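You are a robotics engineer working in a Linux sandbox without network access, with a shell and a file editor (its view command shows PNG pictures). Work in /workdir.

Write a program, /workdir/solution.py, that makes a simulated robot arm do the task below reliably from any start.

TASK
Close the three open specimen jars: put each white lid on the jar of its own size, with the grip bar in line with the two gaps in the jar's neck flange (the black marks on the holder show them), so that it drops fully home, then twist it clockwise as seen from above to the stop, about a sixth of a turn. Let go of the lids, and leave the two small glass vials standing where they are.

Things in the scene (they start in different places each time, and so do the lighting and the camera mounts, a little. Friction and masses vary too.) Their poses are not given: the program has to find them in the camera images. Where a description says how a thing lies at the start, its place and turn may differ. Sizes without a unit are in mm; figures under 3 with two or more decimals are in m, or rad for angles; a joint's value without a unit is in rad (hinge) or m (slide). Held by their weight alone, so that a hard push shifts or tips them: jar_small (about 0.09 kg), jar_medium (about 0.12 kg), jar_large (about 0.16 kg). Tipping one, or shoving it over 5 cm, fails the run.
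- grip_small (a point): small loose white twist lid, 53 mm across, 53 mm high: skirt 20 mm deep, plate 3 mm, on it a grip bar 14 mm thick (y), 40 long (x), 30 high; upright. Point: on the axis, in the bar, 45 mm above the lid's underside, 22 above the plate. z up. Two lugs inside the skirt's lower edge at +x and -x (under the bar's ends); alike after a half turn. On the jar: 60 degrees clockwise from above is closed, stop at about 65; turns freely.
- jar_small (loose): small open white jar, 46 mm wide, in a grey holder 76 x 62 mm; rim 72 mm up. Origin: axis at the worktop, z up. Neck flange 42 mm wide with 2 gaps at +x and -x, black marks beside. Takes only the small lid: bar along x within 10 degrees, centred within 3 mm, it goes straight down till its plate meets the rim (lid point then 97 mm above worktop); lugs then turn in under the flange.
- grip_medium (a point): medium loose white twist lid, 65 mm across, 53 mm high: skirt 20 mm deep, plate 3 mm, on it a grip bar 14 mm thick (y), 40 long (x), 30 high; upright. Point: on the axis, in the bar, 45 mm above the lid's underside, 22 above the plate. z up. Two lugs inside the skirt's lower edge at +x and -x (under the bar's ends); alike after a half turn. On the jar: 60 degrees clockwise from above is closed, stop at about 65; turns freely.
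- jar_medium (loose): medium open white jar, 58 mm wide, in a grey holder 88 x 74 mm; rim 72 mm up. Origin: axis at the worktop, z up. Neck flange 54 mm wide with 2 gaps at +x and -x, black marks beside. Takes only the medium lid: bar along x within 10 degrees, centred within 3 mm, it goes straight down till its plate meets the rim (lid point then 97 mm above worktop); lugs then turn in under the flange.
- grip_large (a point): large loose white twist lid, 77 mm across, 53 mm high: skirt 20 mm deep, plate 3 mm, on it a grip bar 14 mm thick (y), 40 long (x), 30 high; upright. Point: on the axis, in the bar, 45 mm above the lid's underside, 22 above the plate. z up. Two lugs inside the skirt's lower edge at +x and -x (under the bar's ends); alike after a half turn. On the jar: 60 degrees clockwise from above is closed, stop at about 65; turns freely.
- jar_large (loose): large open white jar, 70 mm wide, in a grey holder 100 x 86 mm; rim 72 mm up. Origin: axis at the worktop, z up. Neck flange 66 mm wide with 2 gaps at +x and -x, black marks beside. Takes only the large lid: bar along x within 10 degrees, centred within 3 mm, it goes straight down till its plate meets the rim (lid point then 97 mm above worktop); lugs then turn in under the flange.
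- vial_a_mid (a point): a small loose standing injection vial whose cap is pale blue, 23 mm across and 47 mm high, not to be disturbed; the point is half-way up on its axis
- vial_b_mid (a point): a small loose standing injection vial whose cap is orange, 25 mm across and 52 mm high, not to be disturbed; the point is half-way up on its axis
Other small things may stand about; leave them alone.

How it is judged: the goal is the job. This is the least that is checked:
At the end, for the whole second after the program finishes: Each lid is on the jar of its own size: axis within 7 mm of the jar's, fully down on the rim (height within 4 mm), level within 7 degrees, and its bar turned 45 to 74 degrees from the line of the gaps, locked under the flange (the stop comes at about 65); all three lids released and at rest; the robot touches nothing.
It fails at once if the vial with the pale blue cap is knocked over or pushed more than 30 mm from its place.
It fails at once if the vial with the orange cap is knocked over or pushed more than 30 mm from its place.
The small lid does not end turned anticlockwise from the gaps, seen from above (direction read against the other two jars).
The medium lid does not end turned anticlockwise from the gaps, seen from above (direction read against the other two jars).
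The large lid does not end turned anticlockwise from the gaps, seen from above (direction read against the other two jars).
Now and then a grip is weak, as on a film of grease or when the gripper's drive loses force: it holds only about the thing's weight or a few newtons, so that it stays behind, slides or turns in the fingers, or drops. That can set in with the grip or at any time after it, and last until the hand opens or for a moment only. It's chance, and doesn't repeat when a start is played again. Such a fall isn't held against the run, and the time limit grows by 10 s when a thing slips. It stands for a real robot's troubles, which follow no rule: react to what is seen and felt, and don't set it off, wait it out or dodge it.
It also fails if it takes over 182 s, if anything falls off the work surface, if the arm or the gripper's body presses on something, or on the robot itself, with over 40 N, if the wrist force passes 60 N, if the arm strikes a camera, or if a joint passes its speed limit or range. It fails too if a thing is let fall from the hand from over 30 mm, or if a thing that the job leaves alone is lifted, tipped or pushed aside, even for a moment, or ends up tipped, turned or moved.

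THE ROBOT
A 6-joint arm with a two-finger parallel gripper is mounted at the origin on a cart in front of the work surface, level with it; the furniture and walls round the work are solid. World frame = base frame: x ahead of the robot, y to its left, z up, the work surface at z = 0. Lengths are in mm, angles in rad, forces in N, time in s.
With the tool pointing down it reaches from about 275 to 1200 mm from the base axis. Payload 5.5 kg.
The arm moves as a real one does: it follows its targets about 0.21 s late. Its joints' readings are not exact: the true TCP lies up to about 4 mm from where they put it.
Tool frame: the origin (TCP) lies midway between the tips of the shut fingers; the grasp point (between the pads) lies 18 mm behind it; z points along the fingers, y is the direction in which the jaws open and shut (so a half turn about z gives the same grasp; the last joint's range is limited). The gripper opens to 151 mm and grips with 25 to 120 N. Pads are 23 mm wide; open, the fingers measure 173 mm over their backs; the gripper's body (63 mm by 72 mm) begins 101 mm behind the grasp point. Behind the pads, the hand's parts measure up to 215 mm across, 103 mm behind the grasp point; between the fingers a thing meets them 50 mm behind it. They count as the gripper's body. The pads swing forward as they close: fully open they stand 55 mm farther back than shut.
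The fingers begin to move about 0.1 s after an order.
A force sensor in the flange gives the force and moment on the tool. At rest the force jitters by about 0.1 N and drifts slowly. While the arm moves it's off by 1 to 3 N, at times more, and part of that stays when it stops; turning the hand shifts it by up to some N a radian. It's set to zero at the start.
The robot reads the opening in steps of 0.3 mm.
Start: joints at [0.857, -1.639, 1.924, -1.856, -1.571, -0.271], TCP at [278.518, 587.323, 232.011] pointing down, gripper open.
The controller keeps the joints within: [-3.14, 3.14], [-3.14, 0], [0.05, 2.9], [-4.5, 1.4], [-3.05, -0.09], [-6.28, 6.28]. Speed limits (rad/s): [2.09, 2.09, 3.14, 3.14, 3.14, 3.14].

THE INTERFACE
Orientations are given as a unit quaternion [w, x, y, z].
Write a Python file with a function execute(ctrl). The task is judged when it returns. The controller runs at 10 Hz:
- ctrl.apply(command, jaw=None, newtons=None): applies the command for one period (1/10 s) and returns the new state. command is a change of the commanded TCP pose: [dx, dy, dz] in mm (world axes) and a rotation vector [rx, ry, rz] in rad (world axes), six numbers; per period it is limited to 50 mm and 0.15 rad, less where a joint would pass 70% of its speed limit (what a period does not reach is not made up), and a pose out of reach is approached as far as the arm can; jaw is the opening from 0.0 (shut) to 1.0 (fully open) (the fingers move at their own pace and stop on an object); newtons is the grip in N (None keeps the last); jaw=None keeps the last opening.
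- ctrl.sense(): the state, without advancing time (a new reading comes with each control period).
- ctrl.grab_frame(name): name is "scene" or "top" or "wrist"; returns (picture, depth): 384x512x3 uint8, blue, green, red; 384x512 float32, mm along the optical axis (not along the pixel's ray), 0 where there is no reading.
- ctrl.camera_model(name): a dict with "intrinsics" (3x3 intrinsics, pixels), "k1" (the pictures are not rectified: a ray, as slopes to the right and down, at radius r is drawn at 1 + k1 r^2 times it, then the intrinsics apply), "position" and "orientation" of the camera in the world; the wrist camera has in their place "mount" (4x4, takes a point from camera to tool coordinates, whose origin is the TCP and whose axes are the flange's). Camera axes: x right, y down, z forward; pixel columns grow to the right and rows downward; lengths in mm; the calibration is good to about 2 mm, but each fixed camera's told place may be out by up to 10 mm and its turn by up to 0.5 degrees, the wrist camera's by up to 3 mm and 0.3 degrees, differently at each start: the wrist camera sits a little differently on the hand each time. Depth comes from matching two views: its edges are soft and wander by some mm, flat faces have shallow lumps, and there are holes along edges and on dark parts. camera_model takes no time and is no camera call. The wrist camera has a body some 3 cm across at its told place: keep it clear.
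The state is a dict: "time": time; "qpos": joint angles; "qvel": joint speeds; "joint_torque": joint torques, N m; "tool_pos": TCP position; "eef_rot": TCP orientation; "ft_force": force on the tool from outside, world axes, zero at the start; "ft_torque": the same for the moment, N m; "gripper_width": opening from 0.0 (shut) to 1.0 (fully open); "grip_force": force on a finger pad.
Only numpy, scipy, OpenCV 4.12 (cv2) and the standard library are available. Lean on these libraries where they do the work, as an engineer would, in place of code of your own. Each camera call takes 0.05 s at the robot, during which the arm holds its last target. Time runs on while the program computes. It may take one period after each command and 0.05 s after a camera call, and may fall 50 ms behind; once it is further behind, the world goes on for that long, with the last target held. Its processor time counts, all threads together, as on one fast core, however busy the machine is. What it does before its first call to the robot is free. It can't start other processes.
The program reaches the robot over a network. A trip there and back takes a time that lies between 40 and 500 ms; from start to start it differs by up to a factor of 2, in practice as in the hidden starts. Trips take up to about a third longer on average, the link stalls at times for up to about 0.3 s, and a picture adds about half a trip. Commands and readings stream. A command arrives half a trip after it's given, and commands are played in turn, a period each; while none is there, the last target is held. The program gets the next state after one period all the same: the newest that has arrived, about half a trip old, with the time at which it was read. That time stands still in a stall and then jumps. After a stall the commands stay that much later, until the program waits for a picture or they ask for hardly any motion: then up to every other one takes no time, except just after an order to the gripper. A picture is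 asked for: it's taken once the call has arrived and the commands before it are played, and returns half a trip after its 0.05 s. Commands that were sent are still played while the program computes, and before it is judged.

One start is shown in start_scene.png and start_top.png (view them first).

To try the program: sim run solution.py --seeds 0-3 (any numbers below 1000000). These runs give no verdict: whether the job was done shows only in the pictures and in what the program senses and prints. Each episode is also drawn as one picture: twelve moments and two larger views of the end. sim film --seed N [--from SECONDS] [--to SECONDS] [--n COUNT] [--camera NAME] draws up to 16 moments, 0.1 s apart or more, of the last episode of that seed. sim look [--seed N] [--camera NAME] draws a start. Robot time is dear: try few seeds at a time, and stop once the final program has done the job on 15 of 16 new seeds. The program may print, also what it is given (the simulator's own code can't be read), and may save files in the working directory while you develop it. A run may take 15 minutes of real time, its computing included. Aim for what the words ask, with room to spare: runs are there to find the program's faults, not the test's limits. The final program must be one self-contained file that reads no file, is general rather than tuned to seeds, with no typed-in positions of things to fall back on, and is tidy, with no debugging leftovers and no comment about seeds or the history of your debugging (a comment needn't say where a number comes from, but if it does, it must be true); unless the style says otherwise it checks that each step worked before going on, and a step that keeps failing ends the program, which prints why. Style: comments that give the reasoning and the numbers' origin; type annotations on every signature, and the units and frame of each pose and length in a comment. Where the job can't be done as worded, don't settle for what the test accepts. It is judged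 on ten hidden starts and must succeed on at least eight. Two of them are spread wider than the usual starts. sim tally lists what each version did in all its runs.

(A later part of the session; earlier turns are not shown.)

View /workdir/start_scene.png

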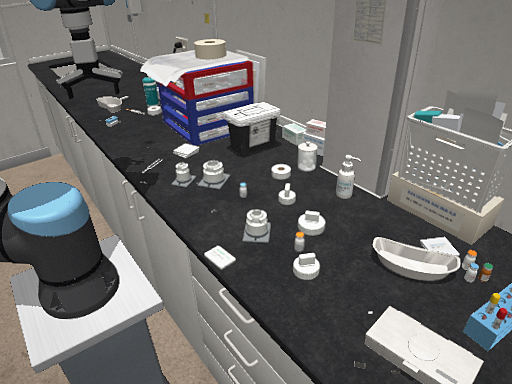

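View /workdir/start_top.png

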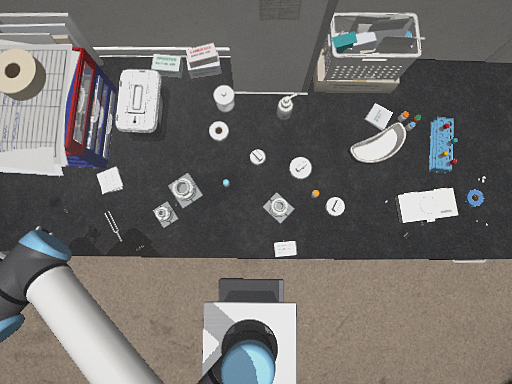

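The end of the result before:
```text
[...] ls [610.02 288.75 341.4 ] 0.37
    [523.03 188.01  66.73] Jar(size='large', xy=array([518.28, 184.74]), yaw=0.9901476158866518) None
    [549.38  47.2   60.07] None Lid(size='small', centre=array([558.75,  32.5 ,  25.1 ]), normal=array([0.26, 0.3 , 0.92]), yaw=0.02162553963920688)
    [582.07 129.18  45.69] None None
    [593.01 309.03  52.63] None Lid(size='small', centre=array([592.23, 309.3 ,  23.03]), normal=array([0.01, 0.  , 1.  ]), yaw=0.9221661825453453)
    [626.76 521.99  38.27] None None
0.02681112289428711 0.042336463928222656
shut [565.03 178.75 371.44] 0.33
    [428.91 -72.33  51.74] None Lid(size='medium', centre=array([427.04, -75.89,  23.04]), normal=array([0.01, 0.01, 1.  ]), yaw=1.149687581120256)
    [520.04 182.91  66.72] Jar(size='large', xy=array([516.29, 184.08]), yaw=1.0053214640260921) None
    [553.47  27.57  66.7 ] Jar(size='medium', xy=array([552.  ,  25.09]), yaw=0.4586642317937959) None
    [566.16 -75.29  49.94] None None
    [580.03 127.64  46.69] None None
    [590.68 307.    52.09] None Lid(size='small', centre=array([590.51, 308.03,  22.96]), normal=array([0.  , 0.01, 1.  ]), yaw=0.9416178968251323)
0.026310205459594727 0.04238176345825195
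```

```bash
cd /workdir; cat > part_b.py <<'E'


# ------------------------------------------------------------------------------------------ motion

PERIOD = 0.1  # s
FULL_OPENING = 151.0  # mm
BAR_THICKNESS = 14.0  # mm
JAW_CLEAR = 36.0  # mm: 11 a side round the bar, yet narrow enough to pass the neighbours
GRIP_FORCE = 30.0  # N: ample for a lid, and a blocked one slides in the pads below the 60 N wrist limit
TOUCH_FORCE = 5.0  # N: above the 1 to 3 N by which the sensor is off in motion
# Peak speeds, under the controller's 50 mm and 0.15 rad a period and its joint speed cap.
SPEED = 380.0  # mm/s
TURN_SPEED = 1.25  # rad/s
CARRY_SPEED = 250.0  # mm/s
POINTING_DOWN = Rotation.from_euler("x", np.pi)  # tool x along world x


class Slip(Exception):
    """The lid is no longer held as it should be."""


def hand_rotation(yaw: float, normal: Array = UP) -> Rotation:
    """Tool orientation (world) with the fingers against `normal` and the tool's x at `yaw`, rad."""
    return tilt_to(normal) * Rotation.from_euler("z", yaw) * POINTING_DOWN


class Arm:
    """Keeps the commanded pose, since the controller takes changes and reports late."""

    def __init__(self, ctrl: Any) -> None:
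        self.ctrl = ctrl
        self.state: dict[str, Any] = ctrl.sense()
        self.floor = 0.0  # base-frame z of the worktop as last seen, mm
        self.target = np.array(self.state["tool_pos"], float)  # commanded TCP, base frame, mm
        x_axis = rotation_of(self.state["eef_rot"]).as_matrix()[:, 0]
        self.yaw = float(np.arctan2(x_axis[1], x_axis[0]))  # commanded, not wrapped, rad
        self.normal = UP  # commanded direction from the fingers to the wrist, world
        self.carrying = False  # while set, fingers that close beyond the bar raise Slip

    @property
    def position(self) -> Array:
        """Commanded TCP, world, mm."""
        return self.target - self.floor * UP

    @property
    def opening(self) -> float:
        """Measured distance between the pads, mm."""
        return float(self.state["gripper_width"]) * FULL_OPENING

    def step(self, position: Array, yaw: float, normal: Array, jaw: float | None = None) -> None:
        """One period towards a nearby pose (world, mm and rad), with an optional opening, mm."""
        change = hand_rotation(yaw, normal) * hand_rotation(self.yaw, self.normal).inv()
        self.state = self.ctrl.apply([*(position - self.position), *change.as_rotvec()],
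                                     jaw=None if jaw is None else jaw / FULL_OPENING,
                                     newtons=None if jaw is None else GRIP_FORCE)
        self.target, self.yaw, self.normal = position + self.floor * UP, yaw, normal
        if self.carrying and self.opening < BAR_THICKNESS / 2:
            self.carrying = False
            raise Slip("the lid left the fingers")

    def hold(self, jaw: float | None = None) -> None:
        """One period at the present target, with an optional opening, mm."""
        self.step(self.position, self.yaw, self.normal, jaw)

    def move(self, position: Array, yaw: float | None = None, normal: Array | None = None,
             speed: float = SPEED, via: Array | None = None) -> None:
        """Go to a pose (world, mm and rad), starting and ending gently, in a line or curving by `via`."""
        start, start_yaw, start_normal = self.position, self.yaw, self.normal
        yaw = start_yaw if yaw is None else yaw
        normal = start_normal if normal is None else normal
        via = (start + position) / 2 if via is None else via
        s = np.linspace(0.0, 1.0, 50)[:, None]
        curve = (1 - s) ** 2 * start + 2 * s * (1 - s) * via + s ** 2 * position
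        along = np.r_[0.0, np.cumsum(np.linalg.norm(np.diff(curve, axis=0), axis=1) + 1e-9)]
        angle = abs(yaw - start_yaw) + np.linalg.norm(normal - start_normal)
        # A smoothstep peaks at 1.5 times its mean speed and accelerates at 6 d / T^2 (here 1.2 m/s^2).
        duration = max(1.5 * along[-1] / speed, 1.5 * angle / TURN_SPEED, np.sqrt(6 * along[-1] / 1200.0))
        for t in np.linspace(0.0, 1.0, int(np.ceil(duration / PERIOD)) + 1)[1:]:
            share = t * t * (3 - 2 * t)
            axis = start_normal + share * (normal - start_normal)
            self.step(np.array([np.interp(share * along[-1], along, c) for c in curve.T]),
                      start_yaw + share * (yaw - start_yaw), axis / np.linalg.norm(axis))

    def settle(self) -> None:
        """Wait until the readings show the arm at its target, making up what the controller cut off."""
        for _ in range(3):
            for _ in range(25):  # 2.5 s, twice the worst round trip, stall and lag together
                self.hold()
                miss = self.target - self.state["tool_pos"]
                twist = (hand_rotation(self.yaw, self.normal) * rotation_of(self.state["eef_rot"]).inv()).as_rotvec()
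                if np.linalg.norm(miss) < 0.5 and np.linalg.norm(twist) < 0.004:
                    return
            periods = int(np.linalg.norm(miss) / 10.0 + np.linalg.norm(twist) / 0.05) + 1
            for _ in range(periods):
                self.state = self.ctrl.apply([*(miss / periods), *(twist / periods)])
        raise Failure(f"the arm does not reach {self.position.round()}")

    def set_jaw(self, opening: float) -> float:
        """Order an opening (mm), wait until the fingers have moved and stopped, and return the opening."""
        before = self.opening
        last, since = before, self.state["time"]
        for _ in range(30):
            self.hold(opening)
            if abs(self.opening - opening) < 1.5:
                break
            if abs(self.opening - last) > 0.4:  # the reading's step is 0.3 mm
                last, since = self.opening, self.state["time"]
            elif abs(last - before) > 1.0 and self.state["time"] - since > 0.25:
                break
        return self.opening

    def lower(self, distance: float, speed: float, rest_force: float) -> bool:
        """Go down by `distance` (mm) at `speed` (mm/s) unless something pushes back; say if it did.

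        `rest_force` is the vertical force read with nothing touching, N.
        """
        end = self.position[2] - distance
        for _ in range(int(distance / speed / PERIOD) + 20):
            self.step(self.position - min(speed * PERIOD, self.position[2] - end) * UP, self.yaw, self.normal)
            if self.state["ft_force"][2] - rest_force > TOUCH_FORCE:
                # The target has run on while the reading travelled: take it back to the touch.
                touch = np.array([*self.position[:2], self.state["tool_pos"][2] - self.floor + 0.5])
                self.step(touch, self.yaw, self.normal)
                return True
            if self.state["tool_pos"][2] - self.floor < end + 0.2:
                break
        return False


# -------------------------------------------------------------------------------------------- task

TIP_ABOVE_PLATE = 6.0  # mm: the pads cover 24 of the bar's 30, and the camera may be 3 out in height
TRAVEL_Z = 145.0  # TCP, world, mm: a held lid's underside clears a closed jar's bar (105) by 11
SURVEY_Z = 240.0  # TCP, world, mm: one picture takes in several things, at 1.5 mm a pixel
STOP_ANGLE = np.radians(65.0)
OVERTURN = np.radians(3.0)  # covers the error in the gaps' line; the loose jar just follows that far
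ATTEMPTS = 6  # per lid


class Job:
    def __init__(self, ctrl: Any) -> None:
        self.ctrl = ctrl
        self.wrist, self.top = ctrl.camera_model("wrist"), ctrl.camera_model("top")
        self.wrist_rays, self.top_rays = pixel_rays(self.wrist), pixel_rays(self.top)
        self.mount = np.asarray(self.wrist["mount"], float)  # camera to tool, mm
        self.arm = Arm(ctrl)
        self.start_position, self.start_yaw = self.arm.position, self.arm.yaw  # clear of the top camera's view
        self.jars: dict[str, Jar] = {}
        self.lids: dict[str, Lid] = {}
        self.parking: dict[str, Array] = {}  # where each lid stood at first, world xy, mm
        self.tall = cKDTree(np.empty((0, 2)))  # world xy (mm) of whatever reaches up to the wrist camera

    def say(self, text: str) -> None:
        print(f"[{self.arm.state['time']:6.1f} s] {text}")

    # Looking.

    def picture(self) -> View:
        """A wrist picture with the arm at rest. It also updates where the worktop lies."""
        self.arm.settle()
        _, depth = self.ctrl.grab_frame("wrist")
        state = self.ctrl.sense()
        tool = rotation_of(state["eef_rot"])
        view = View.build(depth, self.wrist_rays, tool * Rotation.from_matrix(self.mount[:3, :3]),
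                          state["tool_pos"] + tool.apply(self.mount[:3, 3]), noise=0.8)
        self.arm.floor = view.floor
        return view

    def camera_offset(self, yaw: float) -> Array:
        """From the TCP to the wrist camera, world xy in mm, with the hand pointing down at `yaw`, rad."""
        return hand_rotation(yaw).apply(self.mount[:3, 3])[:2]

    def has_room(self, xy: Array, yaw: float, sweep: float = 0.0) -> bool:
        """Whether the hand can look at and work over `xy` (world, mm) at `yaw`, and turn on by `sweep`, rad."""
        for angle in np.linspace(yaw, yaw + sweep, 3):
            offset = self.camera_offset(angle)
            if not 300.0 < np.linalg.norm(xy - offset) < 1100.0:  # inside the stated reach
                return False
            # The wrist is about 60 mm in radius, the camera 15; the rest is margin.
            if self.tall.query(xy - offset)[0] < 90.0 or self.tall.query(xy + offset)[0] < 50.0:
                return False
        return True

    def choose_yaw(self, xy: Array, line: float, sweep: float = 0.0) -> float:
        """The nearest hand yaw along `line` (rad) that has room at `xy` (world, mm)."""
        # Within 4 rad of straight ahead the last joint stays inside its range.
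        yaws = [y for y in line + np.pi * np.arange(-2, 3) if max(abs(y), abs(y + sweep)) < 4.0]
        return float(min(yaws, key=lambda y: (not self.has_room(xy, y, sweep), abs(y - self.arm.yaw))))

    def look_at(self, xy: Array, yaw: float, z: float = TRAVEL_Z, speed: float = SPEED) -> View:
        """A picture from straight above `xy` (world, mm), with the hand at `yaw` (rad) and the TCP at `z`, mm."""
        if self.arm.position[2] < TRAVEL_Z - 5.0:
            self.arm.move(np.array([*self.arm.position[:2], TRAVEL_Z]), speed=speed)
        self.arm.move(np.array([*(xy - self.camera_offset(yaw)), z]), yaw, UP, speed)
        return self.picture()

    def in_plain_sight(self, view: View, point: Array) -> bool:
        """Whether a jar at `point` (world, mm) is seen steeply, and whole between the picture's top and the fingers."""
        ahead, aside = turn(point[:2] - view.eye[:2], -self.arm.yaw)
        height = view.eye[2]
        # The picture reaches 13 degrees ahead of straight down, and the fingers begin 18 degrees behind.
        return bool(40.0 - 0.32 * height < ahead < 0.23 * height - 40.0 and abs(aside) < 0.42 * height)

    def overhead_spots(self) -> list[Array]:
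        """World xy (mm) of free-standing things as high as a lid or jar, from the top camera; likeliest first."""
        _, depth = self.ctrl.grab_frame("top")
        view = View.build(depth, self.top_rays, rotation_of(self.top["orientation"]),
                          np.asarray(self.top["position"], float), noise=3.0)
        points = view.points[view.solid]
        # The arm itself lies over the line from the base to the TCP.
        tcp = self.arm.position[:2]
        share = np.clip(points[:, :2] @ tcp / (tcp @ tcp), 0.0, 1.0)
        points = points[np.linalg.norm(points[:, :2] - share[:, None] * tcp, axis=1) > 150.0]
        self.tall = cKDTree(points[points[:, 2] > 200.0, :2])
        tree = cKDTree(points[:, :2])
        ranked = []
        for top in view.tops(28.0, 110.0):
            near = points[tree.query_ball_point(top[:2], 65.0)]
            radius = np.linalg.norm(near[:, :2] - top[:2], axis=1)
            core, rim = near[radius < 25.0, 2], near[radius > 50.0, 2]
            if len(core) and len(rim) and any(self.has_room(top[:2], y) for y in (0.0, np.pi / 2, np.pi)):
                # Lids and jars fill the core, unlike vials, have bare worktop round them and are low.
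                doubt = np.mean(core < 12.0) + np.mean(np.abs(rim) > 15.0) + (top[2] > RIM_TOP + 3.0)
                ranked.append((doubt, top[:2]))
        return [xy for _, xy in sorted(ranked, key=lambda entry: entry[0])]

    def scan(self, spots: list[Array], batch: int, done: Callable[[], bool]) -> None:
        """Look over spots (world xy, mm), the first `batch` before the rest, noting new jars and lids until `done`."""
        first, rest = spots[:batch], spots[batch:]
        while (first or rest) and not done():
            if not first:
                first = [rest.pop(0)]
            first.sort(key=lambda xy: gap(xy, self.arm.position))
            spot = first.pop(0)
            yaw = min((0.0, np.pi / 2, -np.pi / 2, np.pi), key=lambda y: not self.has_room(spot, y))
            view = self.look_at(spot, yaw, SURVEY_Z)
            for top in view.tops(35.0, 135.0):
                if not self.in_plain_sight(view, top):
                    continue
                thing = fit_lid(view, top) or fit_open_jar(view, top)
                if thing is not None:
                    (self.lids if isinstance(thing, Lid) else self.jars).setdefault(thing.size, thing)
                    first, rest = ([xy for xy in group if gap(xy, top) > 35.0] for group in (first, rest))

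    def survey(self) -> None:
        """Find all jars and lids before touching any."""
        def complete() -> bool:
            return len(self.jars) == len(self.lids) == len(SIZES)

        self.arm.hold(JAW_CLEAR)
        for _ in range(2):
            self.scan(self.overhead_spots(), 2 * len(SIZES), complete)
            if complete():
                self.parking = {size: lid.centre[:2] for size, lid in self.lids.items()}
                return
            self.clear_the_view()
        raise Failure(f"found only the jars {list(self.jars)} and the lids {list(self.lids)}")

    def clear_the_view(self) -> None:
        """Take the arm back to its start, from under the top camera."""
        self.arm.move(np.array([*self.arm.position[:2], self.start_position[2]]))
        self.arm.move(self.start_position, self.start_yaw, UP)
        self.arm.settle()

    def locate_lid(self, size: str) -> tuple[Lid, View]:
        """Measure a lid from straight above, and search for it if it is not where it was."""
        for _ in range(4):
            if size not in self.lids:
                self.clear_the_view()
                others = [j.xy for j in self.jars.values() if j.size != size] + [l.centre for l in self.lids.values()]
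                spots = sorted(self.overhead_spots(), key=lambda xy: any(gap(xy, o) < 25.0 for o in others))
                self.scan(spots[:6], 1, lambda: size in self.lids)
                if size not in self.lids:
                    break
            known = self.lids.pop(size)
            view = self.look_at(known.centre[:2], self.choose_yaw(known.centre[:2], known.yaw))
            for top in sorted(view.tops(35.0, 135.0), key=lambda t: gap(t, known.centre)):
                lid = fit_lid(view, top)
                if lid is not None and lid.size == size:
                    self.lids[size] = lid
                    if gap(lid.centre, view.eye) < 35.0:
                        return lid, view
                    break
            else:
                self.scan([known.centre[:2]], 1, lambda: size in self.lids)
        raise Failure(f"cannot find the {size} lid standing upright")

    def held_lid(self, view: View, size: str) -> Lid:
        """The lid in the hand, which must hang level and well inside the pads."""
        expected = Lid(size, self.arm.position - TIP_ABOVE_PLATE * UP, UP, self.arm.yaw)
        lid = fit_held_lid(view, expected)
        if lid is None:
            raise Slip("the lid is not seen in the hand")
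        offset = lid.centre - expected.centre
        self.say(f"held {np.r_[turn(offset[:2], -self.arm.yaw), offset[2]].round(1)} tilt {np.degrees(lid.tilt):.1f}")
        # 3 degrees move the skirt's lower edge by 1.2 mm; 8 mm leave two thirds of the pads on the bar.
        if lid.tilt > np.radians(3.0) or np.linalg.norm(offset) > 8.0:
            raise Slip(f"the lid has moved in the hand ({np.linalg.norm(offset):.0f} mm, {np.degrees(lid.tilt):.0f} degrees)")
        return lid

    # Handling.

    def grip(self, lid: Lid, sweep: float = 0.0) -> None:
        """Close the fingers on a lid's bar, at a yaw that leaves room to turn on by `sweep`, rad."""
        arm = self.arm
        yaw = self.choose_yaw(lid.centre[:2], lid.yaw, sweep)
        tips = lid.centre + TIP_ABOVE_PLATE * lid.normal
        above = tips + max(BAR_HEIGHT + 5.0, (TRAVEL_Z - 25.0 - tips[2])) * lid.normal
        arm.move(above, yaw, lid.normal)
        arm.move(tips, speed=150.0)
        arm.settle()
        opening = arm.set_jaw(0.0)
        if abs(opening - BAR_THICKNESS) > 3.0:
            raise Slip(f"the fingers stopped at {opening:.1f} mm, not on the bar")

    def release(self) -> None:
        """Open the fingers and back away along them."""
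        arm = self.arm
        arm.carrying = False
        if arm.set_jaw(JAW_CLEAR) < JAW_CLEAR - 5.0:
            raise Failure("the gripper does not open")
        if arm.position[2] < TRAVEL_Z - 5.0:
            arm.move(arm.position + arm.normal * (TRAVEL_Z - arm.position[2]) / arm.normal[2])

    def pick(self, lid: Lid) -> None:
        """Take a lid up, and see that it has come along while it is still low."""
        arm = self.arm
        self.grip(lid)
        arm.carrying = True
        arm.move(arm.position + 25.0 * lid.normal, speed=100.0)  # the skirt's depth and a little
        arm.move(arm.position, normal=UP)
        self.held_lid(self.picture(), lid.size)

    def seat(self, size: str) -> None:
        """Carry the held lid to its jar and lower it until its plate is on the rim."""
        arm = self.arm
        jar = self.jars[size]
        for _ in range(2):
            view = self.look_at(jar.xy, self.choose_yaw(jar.xy, jar.yaw, -STOP_ANGLE), speed=CARRY_SPEED)
            lid = self.held_lid(view, size)
            seen = fit_holder(view, size, jar.xy) or fit_open_jar(view, np.array([*jar.xy, RIM_TOP]))
            if seen is not None and seen.size == size:
                break
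        else:
            raise Slip("the jar is not seen where it was")
        jar = self.jars[size] = seen
        swing = half_turn_wrap(jar.yaw - arm.yaw)
        to_tcp = arm.position - lid.centre
        hover = SEATED + 28.0  # the plate's z with the skirt 8 mm over the rim
        over = np.array([*(jar.xy + turn(to_tcp[:2], swing)), hover + to_tcp[2]])
        arm.move(over, arm.yaw + swing, speed=CARRY_SPEED, via=np.array([*over[:2], arm.position[2]]))
        view = self.picture()
        lid = self.held_lid(view, size)
        again = fit_holder(view, size, jar.xy)
        self.say(f"over: lid-jar {turn(lid.centre[:2]-jar.xy,-arm.yaw).round(1)} again {None if again is None else turn(again.xy-jar.xy,-arm.yaw).round(1)}")
        rest = float(arm.state["ft_force"][2])
        home = arm.position[2] - (lid.centre[2] - SEATED)
        # A lid that is out of line meets the flange; stop just past that height so as not to press hard.
        flange = home + FLANGE_TOP - (SEATED - PLATE_TOP)
        arm.move(np.array([*arm.position[:2], flange + 3.0]), speed=40.0)
        if arm.lower(4.5, 8.0, rest) or arm.lower(arm.position[2] - home - 1.5, 12.0, rest):
            raise Slip(f"the lid is blocked {arm.position[2] - home:.0f} mm above its seat")
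        touched = arm.lower(3.5, 2.5, rest)
        self.say(f"touched {touched} at {arm.position[2]-home:.1f}")
        lid = self.held_lid(self.picture(), size)
        self.say(f"seated z {lid.centre[2]:.1f}")
        if lid.centre[2] > SEATED + 2.0:
            raise Slip(f"the lid stands {lid.centre[2] - SEATED:.0f} mm above its seat")

    def twist(self, angle: float) -> None:
        """Turn the gripped lid clockwise by `angle` (rad) and let go."""
        arm = self.arm
        arm.carrying = False
        arm.move(arm.position, arm.yaw - angle)
        arm.settle()
        self.release()

    def recover(self, size: str) -> None:
        """Empty the hand after a slip: a lid still in it is set down where it first stood."""
        arm = self.arm
        try:
            if arm.carrying:
                arm.move(np.array([*arm.position[:2], max(arm.position[2], TRAVEL_Z)]))
                low = PLATE_TOP + TIP_ABOVE_PLATE
                arm.move(np.array([*self.parking[size], arm.position[2]]), normal=UP, speed=CARRY_SPEED)
                arm.move(np.array([*self.parking[size], low + 25.0]), speed=150.0)
                arm.settle()
                arm.lower(22.0, 10.0, float(arm.state["ft_force"][2]))
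        except Slip as slip:
            self.say(f"{size}: {slip}")
        self.lids[size] = replace(self.lids[size], centre=arm.position, yaw=arm.yaw)
        self.release()

    def close_jar(self, size: str) -> None:
        """Look at the lid and do what its state calls for, until it is seen to be closed."""
        for attempt in range(ATTEMPTS + 1):
            lid, view = self.locate_lid(size)
            jar = self.jars[size]
            turned = None
            if abs(lid.centre[2] - SEATED) < 3.0 and lid.tilt < np.radians(5.0):
                jar = self.jars[size] = fit_holder(view, size, lid.centre) or jar
                if gap(lid.centre, jar.xy) < 6.0:
                    turned = half_turn_wrap(jar.yaw - lid.yaw)
                    self.say(f"{size}: on its jar, turned {np.degrees(turned):.0f} degrees, "
                             f"{gap(lid.centre, jar.xy):.1f} mm off centre, {lid.centre[2] - SEATED:+.1f} mm in height {turn(lid.centre[:2]-jar.xy,-jar.yaw).round(1)}")
                    if turned > STOP_ANGLE - np.radians(7.0):  # the bar's line is read to about 3 degrees
                        return
            if attempt == ATTEMPTS:
                break
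            try:
                if turned is None:
                    self.pick(lid)
                    self.seat(size)
                    turned = 0.0
                else:
                    self.grip(lid, turned - STOP_ANGLE)
                self.twist(STOP_ANGLE + OVERTURN - turned)
                self.lids[size] = Lid(size, np.array([*self.jars[size].xy, SEATED]), UP, self.arm.yaw)
            except Slip as slip:
                self.say(f"{size}: {slip}")
                self.recover(size)
        raise Failure(f"the {size} jar is still not closed after {ATTEMPTS} attempts")

    def run(self) -> None:
        self.survey()
        self.say(f"{self.jars} {self.lids}")
        waiting = list(SIZES)
        while waiting:
            waiting.sort(key=lambda size: gap(self.lids[size].centre, self.arm.position))
            self.close_jar(waiting.pop(0))
        self.say("all three jars are closed")


def execute(ctrl: Any) -> None:
    job = Job(ctrl)
    try:
        job.run()
    except Failure as failure:
        job.say(f"giving up: {failure}")
E
cat > wrap.py <<'E'

import pickle,os,traceback
np.set_printoptions(precision=2,suppress=True)
class Rec:
    def __init__(s,c): s.c=c; s.log=[]; s.frames=[]
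    def apply(s,cmd,jaw=None,newtons=None):
        st=s.c.apply(cmd,jaw=jaw,newtons=newtons); s.log.append((list(cmd),jaw,st)); return st
    def sense(s): return s.c.sense()
    def camera_model(s,n): return s.c.camera_model(n)
    def grab_frame(s,n):
        f=s.c.grab_frame(n); s.frames.append((n,f,s.c.sense(),s.c.camera_model(n))); return f
_ex=execute
def execute(ctrl):
    r=Rec(ctrl)
    try: _ex(r)
    except Exception: print(traceback.format_exc())
    i=0
    while os.path.exists(f'/workdir/d/r{i}.pkl'): i+=1
    pickle.dump((r.log,r.frames),open(f'/workdir/d/r{i}.pkl','xb')); print('dump',i)
E
cat > mk.sh <<'E'
cat part_a.py part_b.py > solution.py; cat solution.py wrap.py > dev.py
E
sh mk.sh; time sim run dev.py --seeds 1
```

```text
seed 1: ran (92.42 s, 0.29 s of it while the program computed)
  peaks (forces smoothed over 0.04 s; joint_speed as a share of its limit): {'wrist_N': 21.92, 'joint_speed': 0.47}
  printed:
    [  12.8 s] {'large': Jar(size='large', xy=array([515.94, 184.74]), yaw=1.0016464207037945), 'medium': Jar(size='medium', xy=array([551.65,  24.74]), yaw=0.47511451175021335), 'small': Jar(size='small', xy=array([ 516.11, -269.05]), yaw=0.417151737241217)} {'small': Lid(size='small', centre=array([592.44, 308.41,  22.71]), normal=array([0., 0., 1.]), yaw=0.8982942535587517), 'medium': Lid(size='medium', centre=array([422.9 , -77.72,  23.  ]), normal=array([0., 0., 1.]), yaw=1.2066039317161898), 'large': Lid(size='large', centre=array([ 636.31, -180.59,   22.95]), normal=array([0., 0., 1.]), yaw=0.607337966612024)}
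    [  20.2 s] held [ 0.2  2.4 -0.1] tilt 0.8
    [  24.4 s] held [ 0.1  2.  -0. ] tilt 1.0
    [  26.7 s] held [ 0.1  1.9 -0.1] tilt 0.9
    [  26.7 s] over: lid-jar [ 0.  -0.1] again [ 0.9 -1.4]
    [  31.9 s] touched True at 0.6
    [  32.4 s] held [-0.1  2.  -0.1] tilt 0.7
    [  32.4 s] seated z 75.5
    [  38.0 s] large: on its jar, turned 66 degrees, 0.6 mm off centre, -0.0 mm in height [-0.2  0.5]
    [  45.9 s] held [0.1 2.  0.4] tilt 2.6
    [  51.6 s] held [0.3 3.1 0.4] tilt 2.4
    [  53.9 s] held [-0.   2.8  0.3] tilt 2.1
    [  53.9 s] over: lid-jar [-0.4 -0.3] again [-0.4 -0.7]
    [  58.8 s] touched True at 0.8
    [  59.4 s] held [0.1 2.8 0.5] tilt 2.6
    [  59.4 s] seated z 76.0
    [  65.1 s] small: on its jar, turned 64 degrees, 0.1 mm off centre, -0.0 mm in height [-0.1  0. ]
    [  73.2 s] held [ 0.6  1.1 -0.2] tilt 1.0
    [  76.8 s] held [ 1.   2.1 -0.3] tilt 1.3
    [  79.0 s] held [ 0.9  2.2 -0.1] tilt 1.3
    [  79.0 s] over: lid-jar [-0.1  0.1] again [ 0.3 -0.8]
    [  84.1 s] touched True at 0.8
    [  84.7 s] held [ 0.8  2.1 -0.2] tilt 1.2
    [  84.7 s] seated z 75.7
    [  90.4 s] medium: on its jar, turned 65 degrees, 1.1 mm off centre, -0.1 mm in height [ 0.2 -1.1]
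    [  90.4 s] all three jars are closed
    dump 0
seed 1 drawn, picture: /workdir/pics/film_3_1.png
1 run

real	1m14.030s
user	0m0.021s
sys	0m0.013s
```

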